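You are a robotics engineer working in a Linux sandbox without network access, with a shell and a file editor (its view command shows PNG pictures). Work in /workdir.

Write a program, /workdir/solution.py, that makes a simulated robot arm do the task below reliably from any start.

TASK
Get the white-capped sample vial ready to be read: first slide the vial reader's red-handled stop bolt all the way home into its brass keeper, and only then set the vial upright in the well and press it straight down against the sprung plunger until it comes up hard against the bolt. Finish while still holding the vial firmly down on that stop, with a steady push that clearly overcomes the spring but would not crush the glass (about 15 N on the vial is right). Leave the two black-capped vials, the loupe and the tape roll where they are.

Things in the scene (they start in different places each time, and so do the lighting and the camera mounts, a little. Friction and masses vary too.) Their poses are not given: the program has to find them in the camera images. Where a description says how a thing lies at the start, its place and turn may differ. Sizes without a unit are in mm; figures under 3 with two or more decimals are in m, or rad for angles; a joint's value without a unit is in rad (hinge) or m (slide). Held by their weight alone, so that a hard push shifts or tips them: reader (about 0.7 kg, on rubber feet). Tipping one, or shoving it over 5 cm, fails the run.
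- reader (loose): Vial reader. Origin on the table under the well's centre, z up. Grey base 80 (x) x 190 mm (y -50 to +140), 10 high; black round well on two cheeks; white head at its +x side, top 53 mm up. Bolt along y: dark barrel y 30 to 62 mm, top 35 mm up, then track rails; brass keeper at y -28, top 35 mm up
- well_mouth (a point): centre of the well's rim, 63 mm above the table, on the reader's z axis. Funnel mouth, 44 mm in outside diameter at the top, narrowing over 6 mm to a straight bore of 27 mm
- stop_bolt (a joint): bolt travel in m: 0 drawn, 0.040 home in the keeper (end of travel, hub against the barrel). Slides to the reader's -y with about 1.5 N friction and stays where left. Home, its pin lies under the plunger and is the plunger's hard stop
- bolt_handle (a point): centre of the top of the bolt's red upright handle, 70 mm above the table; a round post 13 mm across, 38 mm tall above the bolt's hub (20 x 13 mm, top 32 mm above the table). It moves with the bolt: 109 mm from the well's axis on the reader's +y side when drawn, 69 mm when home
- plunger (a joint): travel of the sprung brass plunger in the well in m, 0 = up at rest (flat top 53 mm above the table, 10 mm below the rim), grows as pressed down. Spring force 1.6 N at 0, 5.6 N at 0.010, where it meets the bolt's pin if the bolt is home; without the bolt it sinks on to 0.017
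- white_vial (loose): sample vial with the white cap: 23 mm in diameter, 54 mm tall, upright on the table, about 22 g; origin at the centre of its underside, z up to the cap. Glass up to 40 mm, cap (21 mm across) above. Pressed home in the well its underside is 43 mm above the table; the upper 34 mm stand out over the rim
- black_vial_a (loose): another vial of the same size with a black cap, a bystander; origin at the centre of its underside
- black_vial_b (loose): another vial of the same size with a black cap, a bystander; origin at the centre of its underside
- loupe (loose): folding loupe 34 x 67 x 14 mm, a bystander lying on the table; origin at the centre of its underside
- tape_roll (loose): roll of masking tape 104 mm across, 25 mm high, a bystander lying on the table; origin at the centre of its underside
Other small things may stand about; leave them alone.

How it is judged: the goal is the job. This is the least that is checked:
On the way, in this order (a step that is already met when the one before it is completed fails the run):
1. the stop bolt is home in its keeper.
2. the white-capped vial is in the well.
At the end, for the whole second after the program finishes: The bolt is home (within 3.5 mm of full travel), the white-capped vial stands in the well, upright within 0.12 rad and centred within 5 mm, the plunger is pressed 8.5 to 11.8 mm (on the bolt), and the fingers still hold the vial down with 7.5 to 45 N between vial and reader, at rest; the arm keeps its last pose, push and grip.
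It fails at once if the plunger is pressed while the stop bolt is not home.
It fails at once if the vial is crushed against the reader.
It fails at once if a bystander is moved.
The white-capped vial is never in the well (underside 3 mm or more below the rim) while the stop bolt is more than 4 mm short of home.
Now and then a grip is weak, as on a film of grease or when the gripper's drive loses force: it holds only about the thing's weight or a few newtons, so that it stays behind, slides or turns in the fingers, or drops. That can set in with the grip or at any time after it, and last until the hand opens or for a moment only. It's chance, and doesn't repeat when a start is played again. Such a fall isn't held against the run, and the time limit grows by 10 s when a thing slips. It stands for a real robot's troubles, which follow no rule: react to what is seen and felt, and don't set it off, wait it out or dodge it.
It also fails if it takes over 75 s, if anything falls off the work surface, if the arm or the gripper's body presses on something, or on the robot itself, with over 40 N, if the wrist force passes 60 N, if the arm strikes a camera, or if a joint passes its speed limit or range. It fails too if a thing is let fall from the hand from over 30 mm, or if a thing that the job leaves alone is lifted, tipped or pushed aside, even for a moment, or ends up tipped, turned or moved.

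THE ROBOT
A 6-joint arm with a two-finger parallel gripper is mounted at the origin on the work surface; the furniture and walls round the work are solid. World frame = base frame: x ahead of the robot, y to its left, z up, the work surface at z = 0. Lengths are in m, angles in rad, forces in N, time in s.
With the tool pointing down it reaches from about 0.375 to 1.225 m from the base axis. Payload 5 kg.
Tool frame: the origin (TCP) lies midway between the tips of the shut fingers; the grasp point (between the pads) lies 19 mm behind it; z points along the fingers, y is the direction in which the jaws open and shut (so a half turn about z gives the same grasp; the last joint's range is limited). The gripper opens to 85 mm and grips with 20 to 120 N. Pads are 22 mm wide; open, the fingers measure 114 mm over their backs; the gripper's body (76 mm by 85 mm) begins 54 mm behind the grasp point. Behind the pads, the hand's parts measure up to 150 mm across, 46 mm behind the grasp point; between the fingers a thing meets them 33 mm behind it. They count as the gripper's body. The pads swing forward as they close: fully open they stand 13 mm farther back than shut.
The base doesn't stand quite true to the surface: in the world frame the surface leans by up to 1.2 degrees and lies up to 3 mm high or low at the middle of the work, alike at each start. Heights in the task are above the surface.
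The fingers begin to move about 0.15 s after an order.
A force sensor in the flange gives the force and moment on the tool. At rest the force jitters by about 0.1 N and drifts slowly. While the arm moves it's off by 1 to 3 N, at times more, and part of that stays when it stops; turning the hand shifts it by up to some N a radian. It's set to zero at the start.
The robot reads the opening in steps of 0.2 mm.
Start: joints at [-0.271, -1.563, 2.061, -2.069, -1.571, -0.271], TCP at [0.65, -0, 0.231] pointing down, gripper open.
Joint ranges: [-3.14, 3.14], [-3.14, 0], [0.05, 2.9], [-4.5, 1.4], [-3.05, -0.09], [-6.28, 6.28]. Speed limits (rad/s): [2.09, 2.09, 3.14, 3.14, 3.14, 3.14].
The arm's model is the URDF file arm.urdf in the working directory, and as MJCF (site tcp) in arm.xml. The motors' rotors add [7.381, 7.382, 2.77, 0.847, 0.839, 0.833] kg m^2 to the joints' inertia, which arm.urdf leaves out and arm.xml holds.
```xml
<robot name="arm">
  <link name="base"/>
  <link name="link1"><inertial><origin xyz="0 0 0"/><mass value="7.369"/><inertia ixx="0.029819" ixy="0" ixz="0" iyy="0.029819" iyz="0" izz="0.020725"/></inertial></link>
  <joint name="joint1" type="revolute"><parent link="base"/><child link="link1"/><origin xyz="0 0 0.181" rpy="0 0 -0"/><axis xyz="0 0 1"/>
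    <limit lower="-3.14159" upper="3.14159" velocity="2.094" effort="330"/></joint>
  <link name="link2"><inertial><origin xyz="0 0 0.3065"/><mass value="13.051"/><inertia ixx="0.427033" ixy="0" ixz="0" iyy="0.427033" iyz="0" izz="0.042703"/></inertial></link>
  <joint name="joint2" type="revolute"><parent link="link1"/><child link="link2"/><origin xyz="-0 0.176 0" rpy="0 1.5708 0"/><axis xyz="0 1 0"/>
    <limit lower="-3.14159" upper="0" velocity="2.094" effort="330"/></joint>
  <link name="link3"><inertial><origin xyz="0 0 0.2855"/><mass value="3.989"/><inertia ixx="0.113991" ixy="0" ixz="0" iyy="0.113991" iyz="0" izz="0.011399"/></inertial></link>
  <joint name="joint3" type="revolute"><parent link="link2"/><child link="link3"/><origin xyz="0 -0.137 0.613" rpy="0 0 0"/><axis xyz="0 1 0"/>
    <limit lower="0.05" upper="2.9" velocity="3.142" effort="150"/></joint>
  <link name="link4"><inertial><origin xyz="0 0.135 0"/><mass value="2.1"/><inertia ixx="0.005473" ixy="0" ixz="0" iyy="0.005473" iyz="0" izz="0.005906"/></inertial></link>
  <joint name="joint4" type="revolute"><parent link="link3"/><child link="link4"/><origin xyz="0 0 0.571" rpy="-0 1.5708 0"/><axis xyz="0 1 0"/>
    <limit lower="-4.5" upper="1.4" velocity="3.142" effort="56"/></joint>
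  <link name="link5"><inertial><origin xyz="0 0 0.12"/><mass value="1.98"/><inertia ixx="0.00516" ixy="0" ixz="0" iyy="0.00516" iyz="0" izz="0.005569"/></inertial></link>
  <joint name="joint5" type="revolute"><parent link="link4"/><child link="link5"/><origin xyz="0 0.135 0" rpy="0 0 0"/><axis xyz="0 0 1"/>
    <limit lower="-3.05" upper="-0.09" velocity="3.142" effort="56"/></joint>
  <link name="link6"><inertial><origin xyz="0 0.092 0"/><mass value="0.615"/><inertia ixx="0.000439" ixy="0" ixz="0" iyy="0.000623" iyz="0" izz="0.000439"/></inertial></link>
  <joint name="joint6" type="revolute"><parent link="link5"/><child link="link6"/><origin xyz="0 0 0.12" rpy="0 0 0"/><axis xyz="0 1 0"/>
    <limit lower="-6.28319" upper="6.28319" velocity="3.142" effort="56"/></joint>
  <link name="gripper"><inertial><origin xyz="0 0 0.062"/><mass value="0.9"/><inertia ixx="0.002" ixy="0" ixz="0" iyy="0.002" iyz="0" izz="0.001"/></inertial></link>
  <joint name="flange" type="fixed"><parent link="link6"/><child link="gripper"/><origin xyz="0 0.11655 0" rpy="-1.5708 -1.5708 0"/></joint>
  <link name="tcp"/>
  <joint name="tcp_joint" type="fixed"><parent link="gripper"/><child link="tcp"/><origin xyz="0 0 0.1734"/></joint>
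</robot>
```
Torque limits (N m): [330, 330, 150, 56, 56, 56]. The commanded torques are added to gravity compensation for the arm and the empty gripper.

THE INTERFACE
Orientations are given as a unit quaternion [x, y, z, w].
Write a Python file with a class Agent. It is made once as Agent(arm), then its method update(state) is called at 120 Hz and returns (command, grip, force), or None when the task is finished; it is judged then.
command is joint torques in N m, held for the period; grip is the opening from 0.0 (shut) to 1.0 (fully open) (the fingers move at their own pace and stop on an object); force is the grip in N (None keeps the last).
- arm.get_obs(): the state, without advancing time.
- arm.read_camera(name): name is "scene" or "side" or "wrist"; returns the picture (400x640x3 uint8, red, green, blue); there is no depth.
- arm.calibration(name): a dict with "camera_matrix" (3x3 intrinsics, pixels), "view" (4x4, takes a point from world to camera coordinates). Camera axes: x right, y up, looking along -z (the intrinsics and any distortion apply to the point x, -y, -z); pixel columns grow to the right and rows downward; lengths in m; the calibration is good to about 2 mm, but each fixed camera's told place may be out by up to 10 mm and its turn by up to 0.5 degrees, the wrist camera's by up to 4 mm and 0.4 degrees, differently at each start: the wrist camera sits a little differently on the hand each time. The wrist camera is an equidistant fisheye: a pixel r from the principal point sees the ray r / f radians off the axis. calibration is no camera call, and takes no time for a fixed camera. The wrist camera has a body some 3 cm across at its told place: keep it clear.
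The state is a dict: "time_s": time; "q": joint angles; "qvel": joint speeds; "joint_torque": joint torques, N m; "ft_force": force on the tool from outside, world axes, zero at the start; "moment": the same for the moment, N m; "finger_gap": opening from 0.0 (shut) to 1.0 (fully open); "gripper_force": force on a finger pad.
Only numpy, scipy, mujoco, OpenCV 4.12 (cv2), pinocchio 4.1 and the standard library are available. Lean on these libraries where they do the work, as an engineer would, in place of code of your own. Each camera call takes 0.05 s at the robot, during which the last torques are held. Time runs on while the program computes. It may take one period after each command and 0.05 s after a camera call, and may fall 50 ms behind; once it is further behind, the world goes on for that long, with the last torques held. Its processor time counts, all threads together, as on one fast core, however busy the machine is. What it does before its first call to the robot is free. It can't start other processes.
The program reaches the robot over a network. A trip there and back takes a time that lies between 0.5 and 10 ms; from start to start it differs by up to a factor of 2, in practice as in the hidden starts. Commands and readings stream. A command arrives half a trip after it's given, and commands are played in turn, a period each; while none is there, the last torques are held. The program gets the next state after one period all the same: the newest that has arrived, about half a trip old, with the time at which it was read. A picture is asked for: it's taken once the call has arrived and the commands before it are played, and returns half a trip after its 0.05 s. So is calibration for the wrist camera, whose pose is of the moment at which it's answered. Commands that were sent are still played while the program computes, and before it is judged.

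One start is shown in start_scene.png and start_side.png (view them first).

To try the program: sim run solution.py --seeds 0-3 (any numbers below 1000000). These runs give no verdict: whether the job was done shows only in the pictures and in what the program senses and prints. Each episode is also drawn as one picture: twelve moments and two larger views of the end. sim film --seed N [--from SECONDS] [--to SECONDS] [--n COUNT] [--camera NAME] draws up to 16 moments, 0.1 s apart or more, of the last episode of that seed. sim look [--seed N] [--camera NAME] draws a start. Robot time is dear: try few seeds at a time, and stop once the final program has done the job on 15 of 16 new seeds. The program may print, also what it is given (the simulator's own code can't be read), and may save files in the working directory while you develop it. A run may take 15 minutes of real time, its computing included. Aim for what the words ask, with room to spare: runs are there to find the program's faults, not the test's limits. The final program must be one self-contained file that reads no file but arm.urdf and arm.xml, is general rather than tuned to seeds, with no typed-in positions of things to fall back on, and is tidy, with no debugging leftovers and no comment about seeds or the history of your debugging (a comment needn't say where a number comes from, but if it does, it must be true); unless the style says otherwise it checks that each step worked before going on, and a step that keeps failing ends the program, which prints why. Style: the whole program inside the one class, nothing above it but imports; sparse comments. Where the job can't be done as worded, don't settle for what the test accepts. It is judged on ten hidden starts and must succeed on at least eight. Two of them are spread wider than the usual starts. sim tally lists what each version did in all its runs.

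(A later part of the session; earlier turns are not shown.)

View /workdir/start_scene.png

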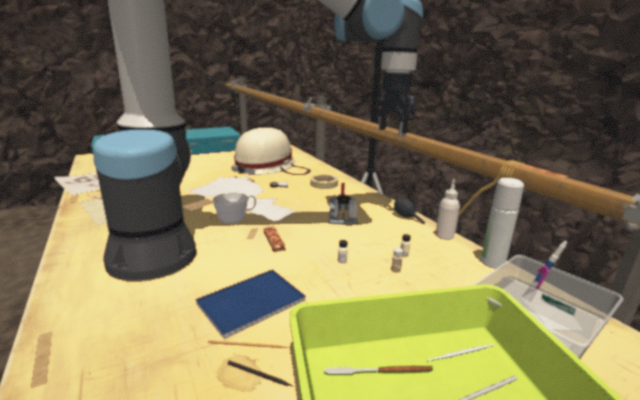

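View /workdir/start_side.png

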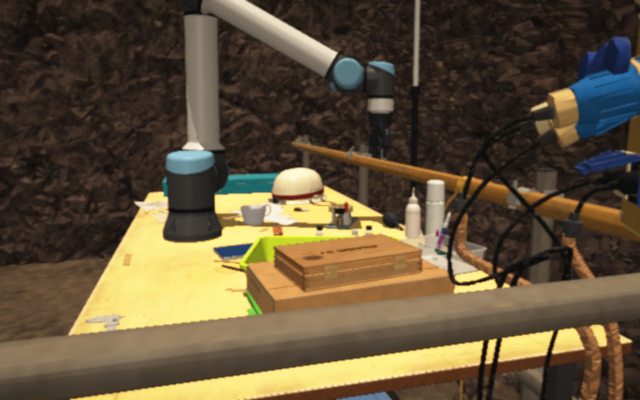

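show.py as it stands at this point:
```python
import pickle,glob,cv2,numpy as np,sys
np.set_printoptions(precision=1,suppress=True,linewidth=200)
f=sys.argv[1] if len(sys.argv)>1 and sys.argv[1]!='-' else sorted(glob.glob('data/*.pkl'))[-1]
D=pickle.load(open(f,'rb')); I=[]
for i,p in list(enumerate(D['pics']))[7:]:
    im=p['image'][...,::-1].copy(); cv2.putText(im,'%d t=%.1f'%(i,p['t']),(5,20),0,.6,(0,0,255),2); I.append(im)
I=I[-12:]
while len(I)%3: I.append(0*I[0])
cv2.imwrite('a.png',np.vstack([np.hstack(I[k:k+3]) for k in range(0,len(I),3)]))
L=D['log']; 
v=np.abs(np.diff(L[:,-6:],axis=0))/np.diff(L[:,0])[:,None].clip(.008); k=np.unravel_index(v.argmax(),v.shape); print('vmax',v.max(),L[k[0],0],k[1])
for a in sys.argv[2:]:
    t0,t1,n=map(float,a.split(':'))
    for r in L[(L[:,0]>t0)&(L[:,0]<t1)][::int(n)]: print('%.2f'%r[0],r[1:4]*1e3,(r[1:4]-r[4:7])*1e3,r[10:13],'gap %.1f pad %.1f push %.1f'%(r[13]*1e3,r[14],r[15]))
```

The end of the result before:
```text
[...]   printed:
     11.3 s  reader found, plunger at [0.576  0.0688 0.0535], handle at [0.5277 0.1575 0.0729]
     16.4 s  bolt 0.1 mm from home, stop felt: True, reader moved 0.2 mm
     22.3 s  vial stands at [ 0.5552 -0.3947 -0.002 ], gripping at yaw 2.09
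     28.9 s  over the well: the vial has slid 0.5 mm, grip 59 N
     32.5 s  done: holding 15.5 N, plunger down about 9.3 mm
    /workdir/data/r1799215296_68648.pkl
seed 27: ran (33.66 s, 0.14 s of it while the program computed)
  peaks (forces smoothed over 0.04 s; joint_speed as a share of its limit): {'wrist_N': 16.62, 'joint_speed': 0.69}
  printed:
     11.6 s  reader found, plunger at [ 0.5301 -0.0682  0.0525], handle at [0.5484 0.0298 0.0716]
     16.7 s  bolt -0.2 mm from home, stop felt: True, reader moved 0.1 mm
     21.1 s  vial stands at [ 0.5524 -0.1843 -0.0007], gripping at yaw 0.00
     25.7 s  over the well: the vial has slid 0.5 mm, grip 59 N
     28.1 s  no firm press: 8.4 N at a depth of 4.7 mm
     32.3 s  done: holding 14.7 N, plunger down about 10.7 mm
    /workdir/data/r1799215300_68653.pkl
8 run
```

```bash
cd /workdir; cat > frc.py <<'E'
import pickle,sys,numpy as np
np.set_printoptions(precision=1,suppress=True,linewidth=200)
from scipy.ndimage import uniform_filter1d as U
for f in sys.argv[1:]:
    L=pickle.load(open(f,'rb'))['log']; F=U(L[:,10:13],6,axis=0); print(f)
    print(' '.join('%d:%.1f'%(t,np.linalg.norm(F[(L[:,0]>=t)&(L[:,0]<t+1)]-F[np.searchsorted(L[:,0],t)],axis=1).max()) for t in range(17,int(L[-1,0]))))
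E
python frc.py data/r1799215247_68652.pkl data/r1799215296_68651.pkl data/r1799215296_68648.pkl; python show.py data/r1799215300_68653.pkl 26:32.4:8; python show.py data/r1799215296_68651.pkl;  sim film --seed 24 --from 21.5 --to 28.5 --n 12 --camera wrist
```

View /workdir/a.png

```text
data/r1799215247_68652.pkl
17:4.3 18:3.0 19:1.8 20:2.1 21:2.5 22:2.6 23:3.0 24:1.9 25:1.6 26:5.6 27:2.7 28:4.0 29:2.4 30:1.1 31:5.6 32:10.3
data/r1799215296_68651.pkl
17:2.9 18:2.3 19:1.6 20:2.6 21:2.4 22:4.3 23:1.9 24:5.9 25:6.6 26:4.1 27:3.5 28:3.6 29:1.4 30:4.5 31:11.3
data/r1799215296_68648.pkl
17:4.4 18:3.0 19:1.0 20:1.7 21:2.5 22:2.4 23:1.3 24:5.4 25:2.8 26:2.7 27:3.1 28:2.8 29:1.9 30:2.8 31:10.7
vmax 2.1951791188597407 18.4167 5
26.01 [530.1 -68.  102.3] [-0.   0.  -0.1] [-0.5 -0.7  0.1] gap 20.2 pad 60.3 push 0.0
26.07 [530.1 -68.   96.6] [-0.1  0.  -0.1] [-0.8 -0.3 -0.8] gap 20.2 pad 60.3 push 0.0
26.14 [530.1 -68.   93.5] [-0. -0.  0.] [-0.7 -0.1 -0.9] gap 20.2 pad 60.3 push 0.0
26.21 [530.2 -68.   93.2] [ 0.  -0.   0.1] [-0.4  0.2  0.5] gap 20.2 pad 60.3 push 0.0
26.27 [530.2 -68.   93.1] [0. 0. 0.] [-0.7 -0.1  0.2] gap 20.2 pad 60.3 push 0.0
26.34 [530.1 -68.   93. ] [ 0.  0. -0.] [-0.8  0.3  0.3] gap 20.2 pad 60.3 push 0.0
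26.41 [530.1 -68.   93. ] [-0.1  0.  -0.1] [-0.9  0.   0.1] gap 20.2 pad 60.3 push 0.0
26.48 [530.1 -68.   93. ] [-0.1  0.  -0.1] [-0.6  0.   0.5] gap 20.2 pad 60.3 push 0.0
26.54 [530.1 -68.   93. ] [-0.   0.   0.2] [-0.9  0.1  1.3] gap 20.2 pad 60.3 push 0.0
26.61 [530.1 -68.   92.1] [-0.   0.   0.2] [-0.9  0.2  0.3] gap 20.2 pad 60.3 push 0.0
26.68 [530.1 -68.   91.2] [-0.   0.   0.1] [-0.2  0.2  0.4] gap 20.2 pad 60.3 push 0.0
26.74 [530.1 -68.   90.4] [-0. -0.  0.] [-0.2  0.2 -0.1] gap 20.2 pad 60.3 push 0.0
26.81 [530.1 -68.   89.5] [-0. -0. -0.] [-0.2 -0.1  0.1] gap 20.2 pad 60.3 push 0.0
26.88 [530.1 -68.   88.7] [-0.  0. -0.] [-0.4  0.1  0.2] gap 20.2 pad 60.3 push 0.0
26.94 [530.1 -68.   87.9] [-0.  0. -0.] [-0.4  0.5  0.1] gap 20.2 pad 60.3 push 0.0
27.01 [530.1 -68.   87.1] [-0.  0. -0.] [-0.   0.6  0.2] gap 20.2 pad 60.3 push 0.0
27.07 [530.1 -68.   86.3] [-0.  0. -0.] [-0.   0.8  1. ] gap 20.2 pad 60.3 push 0.0
27.14 [530.1 -68.   85.5] [-0.  0. -0.] [-0.1  0.5  0.7] gap 20.2 pad 60.3 push 0.0
27.21 [530.1 -68.   84.7] [-0.  0. -0.] [0.  1.1 1.8] gap 20.2 pad 60.5 push 0.0
27.27 [530.2 -68.1  84. ] [ 0.1 -0.   0.1] [-0.7  0.4  2.3] gap 20.2 pad 60.6 push 0.0
27.34 [530.3 -68.1  83.3] [ 0.1 -0.1  0.1] [-0.3  0.6  2.5] gap 20.2 pad 60.6 push 0.0
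27.41 [530.3 -68.1  82.5] [ 0.2 -0.1  0.2] [-0.4  1.3  2.7] gap 20.2 pad 60.7 push 0.0
27.48 [530.4 -68.1  81.8] [ 0.2 -0.1  0.2] [-0.2  1.2  3. ] gap 20.2 pad 60.7 push 0.0
27.54 [530.4 -68.1  81. ] [ 0.3 -0.1  0.3] [-0.8  0.8  3.1] gap 20.2 pad 60.7 push 0.0
27.61 [530.4 -68.2  80.3] [ 0.3 -0.1  0.3] [-0.4  0.7  3.4] gap 20.2 pad 60.8 push 0.0
27.68 [530.5 -68.2  79.5] [ 0.4 -0.1  0.4] [-0.2  0.7  3.4] gap 20.2 pad 60.8 push 0.0
27.74 [530.5 -68.2  78.7] [ 0.4 -0.1  0.4] [-0.3  0.9  3.7] gap 20.2 pad 60.8 push 0.0
27.81 [530.6 -68.2  78. ] [ 0.4 -0.2  0.4] [-0.4  0.8  4. ] gap 20.2 pad 60.9 push 0.0
27.88 [530.6 -68.2  77.2] [ 0.4 -0.2  0.4] [-0.1  1.1  4.8] gap 20.2 pad 60.9 push 0.0
27.94 [530.6 -68.2  76.4] [ 0.5 -0.2  0.5] [-0.4  1.2  4.6] gap 20.2 pad 60.9 push 0.0
28.01 [530.7 -68.2  75.7] [ 0.5 -0.2  0.5] [-1.   1.2  5.3] gap 20.2 pad 61.0 push 0.0
28.07 [530.7 -68.2  74.9] [ 0.6 -0.2  0.5] [-0.9  0.7  5.5] gap 20.2 pad 61.0 push 0.0
28.14 [530.9 -68.4  74.3] [ 0.8 -0.3  0.2] [-1.   1.   9.7] gap 20.2 pad 61.6 push 0.0
28.21 [531.  -68.4  75.7] [ 0.9 -0.4  0.3] [-0.3  0.4  4.6] gap 20.2 pad 61.0 push 0.0
28.27 [530.9 -68.4  77.3] [ 0.8 -0.4  0.6] [-0.1 -0.4  4. ] gap 20.2 pad 60.9 push 0.0
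28.34 [530.9 -68.4  78.7] [ 0.7 -0.4  0.6] [0.3 0.  2.9] gap 20.2 pad 60.8 push 0.0
28.41 [530.8 -68.4  80. ] [ 0.7 -0.4  0.6] [-0.  -0.   2.9] gap 20.2 pad 60.8 push 0.0
28.48 [530.7 -68.3  81.2] [ 0.6 -0.3  0.6] [ 0.1 -0.3  1.8] gap 20.2 pad 60.7 push 0.0
28.54 [530.6 -68.3  81.4] [ 0.5 -0.3  0.8] [0.2 0.1 2.4] gap 20.2 pad 60.7 push 0.0
28.61 [530.5 -68.2  80.9] [ 0.3 -0.2  0.3] [0.5 0.  2.6] gap 20.2 pad 60.7 push 0.0
28.68 [530.3 -68.1  80.6] [ 0.2 -0.1  0. ] [-0.1  0.2 -0.2] gap 26.1 pad 0.0 push 0.0
28.74 [530.  -67.9  80.3] [-0.2  0.1 -0.3] [-0.3  0.1  0.1] gap 36.0 pad 0.0 push 0.0
28.81 [529.9 -67.9  80.3] [-0.3  0.2 -0.3] [-0.   0.4  0.2] gap 41.9 pad 0.0 push 0.0
28.88 [529.9 -67.9  80.3] [-0.2  0.1 -0.3] [-0.3  0.4  0.3] gap 42.0 pad 0.0 push 0.0
28.94 [530.  -68.   80.4] [-0.1  0.1 -0.2] [-0.  0.  0.] gap 42.0 pad 0.0 push 0.0
29.01 [530.  -68.   80.5] [-0.1  0.1 -0.1] [-0.3  0.4  0. ] gap 42.0 pad 0.0 push 0.0
29.07 [530.1 -68.   80.2] [-0.   0.   0.1] [0.5 0.3 3. ] gap 42.0 pad 0.0 push 0.0
29.14 [530.  -68.   78.4] [-0.1  0.1 -0.2] [-0.3 -0.  -0.6] gap 42.0 pad 0.0 push 0.0
29.21 [530.2 -68.   78.6] [ 0.  -0.   0.1] [-0.  -0.2  0.6] gap 42.0 pad 0.0 push 0.0
29.27 [530.2 -68.1  78.6] [ 0. -0.  0.] [ 0.  -0.   0.9] gap 42.0 pad 0.0 push 0.0
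29.34 [530.1 -68.   78.5] [-0.   0.  -0.1] [-0.1 -0.1  0.7] gap 37.3 pad 0.0 push 0.0
29.41 [530.1 -68.   78.5] [-0.1  0.  -0.1] [ 0.1 -0.1  0.4] gap 27.6 pad 0.0 push 0.0
29.48 [530.2 -68.1  78.6] [ 0. -0.  0.] [-0.2  0.1  1.8] gap 20.9 pad 59.3 push 0.0
29.54 [530.3 -68.1  78.6] [ 0.1 -0.1  0.1] [ 0.1 -0.2  1.8] gap 20.9 pad 59.3 push 0.0
29.61 [530.2 -68.1  78.6] [ 0.1 -0.1  0.1] [ 0.2 -0.2  1.5] gap 20.9 pad 59.3 push 0.0
29.68 [530.2 -68.1  78.7] [ 0.1 -0.1  0.1] [ 0.2 -0.1  1.7] gap 20.9 pad 59.3 push 0.0
29.74 [530.2 -68.1  78.7] [ 0.1 -0.   0.1] [ 0.  -0.2  1.8] gap 20.9 pad 59.3 push 0.0
29.81 [530.2 -68.1  78.6] [ 0.1 -0.   0.1] [ 0.  -0.2  1.7] gap 20.9 pad 59.3 push 0.0
29.88 [530.2 -68.   79.7] [ 0. -0. -0.] [-0.3  0.6 -0.3] gap 20.9 pad 59.3 push 0.0
29.94 [530.1 -68.   81.5] [-0.1  0.   0. ] [0.5 0.5 1.4] gap 20.9 pad 59.3 push 0.0
30.01 [530.  -67.9  81.4] [-0.2  0.1 -0.2] [-0.2  0.2 -0. ] gap 20.9 pad 59.3 push 0.0
30.07 [530.  -68.   81.4] [-0.1  0.1 -0.1] [-0.1  0.3  0.4] gap 20.9 pad 59.3 push 0.0
30.14 [530.1 -68.   81.5] [-0.1  0.  -0.1] [-0.   0.2  0.2] gap 20.9 pad 59.3 push 0.0
30.21 [530.1 -68.   81.5] [-0.   0.  -0.1] [ 0.1  0.4 -0.2] gap 20.9 pad 59.3 push 0.0
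30.27 [530.1 -68.   81.5] [-0.1 -0.  -0.1] [-0.1  0.2 -0.1] gap 20.9 pad 59.3 push 0.0
30.34 [530.1 -68.   81. ] [-0.1  0.   0.2] [-0.2  0.2  0.4] gap 20.9 pad 59.3 push 0.0
30.41 [530.1 -68.   80. ] [-0.1  0.   0. ] [-0.3  0.2 -0.1] gap 20.9 pad 59.3 push 0.0
30.48 [530.1 -68.   79.1] [-0.1  0.  -0. ] [-0.1  0.6 -0.1] gap 20.9 pad 59.3 push 0.0
30.54 [530.2 -68.   78.4] [0. 0. 0.] [-0.3  0.3  2.1] gap 20.9 pad 59.3 push 0.0
30.61 [530.3 -68.1  77.7] [ 0.1 -0.   0.1] [-0.3  0.4  2. ] gap 20.9 pad 59.3 push 0.0
30.68 [530.3 -68.1  77. ] [ 0.2 -0.   0.2] [-0.4  0.6  2.5] gap 20.9 pad 59.4 push 0.0
30.74 [530.3 -68.1  76.2] [ 0.2 -0.1  0.2] [-0.7  0.5  2. ] gap 20.9 pad 59.4 push 0.0
30.81 [530.4 -68.1  75.5] [ 0.3 -0.1  0.3] [-0.5  0.3  2.6] gap 20.9 pad 59.5 push 0.0
30.88 [530.5 -68.2  74.7] [ 0.3 -0.1  0.3] [-0.5  0.3  3.1] gap 20.9 pad 59.5 push 0.0
30.94 [530.5 -68.2  73.9] [ 0.3 -0.1  0.3] [-0.9  0.6  3.4] gap 20.9 pad 59.6 push 0.0
31.01 [530.5 -68.2  73.1] [ 0.4 -0.1  0.4] [-0.7  0.   3.8] gap 20.9 pad 59.6 push 0.0
31.07 [530.6 -68.2  72.4] [ 0.4 -0.2  0.4] [-0.7  1.   3.7] gap 20.9 pad 59.7 push 0.0
31.14 [530.6 -68.2  71.6] [ 0.4 -0.2  0.4] [-1.2  0.9  4.3] gap 20.9 pad 59.7 push 0.0
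31.21 [530.6 -68.2  70.8] [ 0.5 -0.2  0.4] [-1.   0.6  4.7] gap 20.9 pad 59.7 push 0.0
31.27 [530.6 -68.2  70. ] [ 0.5 -0.2  0.5] [-0.4  0.5  4.6] gap 20.9 pad 59.8 push 0.0
31.34 [530.7 -68.3  69.3] [ 0.5 -0.2  0.5] [-0.6  0.4  5.1] gap 20.9 pad 59.8 push 0.0
31.41 [530.8 -68.3  68.5] [ 0.6 -0.3  0.6] [-1.   0.6  7.2] gap 20.9 pad 60.1 push 0.0
31.48 [531.1 -68.4  68.3] [ 0.9 -0.4  0.6] [-1.5  0.3 11. ] gap 20.9 pad 60.4 push 2.0
31.54 [531.  -68.4  68.4] [ 0.9 -0.4  0.7] [-1.1 -0.   9.3] gap 20.9 pad 60.3 push 4.8
31.61 [530.9 -68.4  68.3] [ 0.7 -0.4  0.6] [ 0.1 -0.4 10.3] gap 20.9 pad 60.4 push 7.6
31.68 [530.8 -68.4  68.2] [ 0.7 -0.4  0.5] [ 0.2 -1.2 11.6] gap 20.9 pad 60.4 push 10.0
31.74 [530.8 -68.4  68.1] [ 0.6 -0.4  0.5] [ 0.5 -0.6 12.2] gap 20.9 pad 60.5 push 11.9
31.81 [530.7 -68.4  68. ] [ 0.6 -0.3  0.4] [ 1.1 -1.3 13.1] gap 20.9 pad 60.6 push 13.2
31.88 [530.7 -68.4  68. ] [ 0.6 -0.3  0.3] [ 1.1 -1.4 14.1] gap 20.9 pad 60.7 push 14.2
31.94 [530.7 -68.4  68. ] [ 0.5 -0.3  0.3] [ 1.2 -1.4 14. ] gap 20.9 pad 60.7 push 14.8
32.01 [530.7 -68.4  67.9] [ 0.5 -0.3  0.3] [ 1.1 -1.1 14.5] gap 20.9 pad 60.7 push 15.3
32.08 [530.7 -68.4  67.9] [ 0.5 -0.3  0.3] [ 1.2 -1.5 14.7] gap 20.9 pad 60.8 push 15.6
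32.14 [530.6 -68.4  67.9] [ 0.5 -0.3  0.3] [ 1.3 -1.3 15.2] gap 20.9 pad 60.8 push 15.8
32.21 [530.6 -68.4  67.9] [ 0.5 -0.3  0.3] [ 1.2 -1.5 15.1] gap 20.9 pad 60.8 push 15.8
32.27 [530.6 -68.4  67.9] [ 0.5 -0.2  0.2] [ 1.4 -1.8 14.8] gap 20.9 pad 60.8 push 15.9
32.34 [530.6 -68.4  67.9] [ 0.5 -0.2  0.2] [ 1.1 -1.3 14.7] gap 20.9 pad 60.8 push 16.0
vmax 2.202474351423143 20.8417 5
picture: /workdir/pics/part_2_24.png
```

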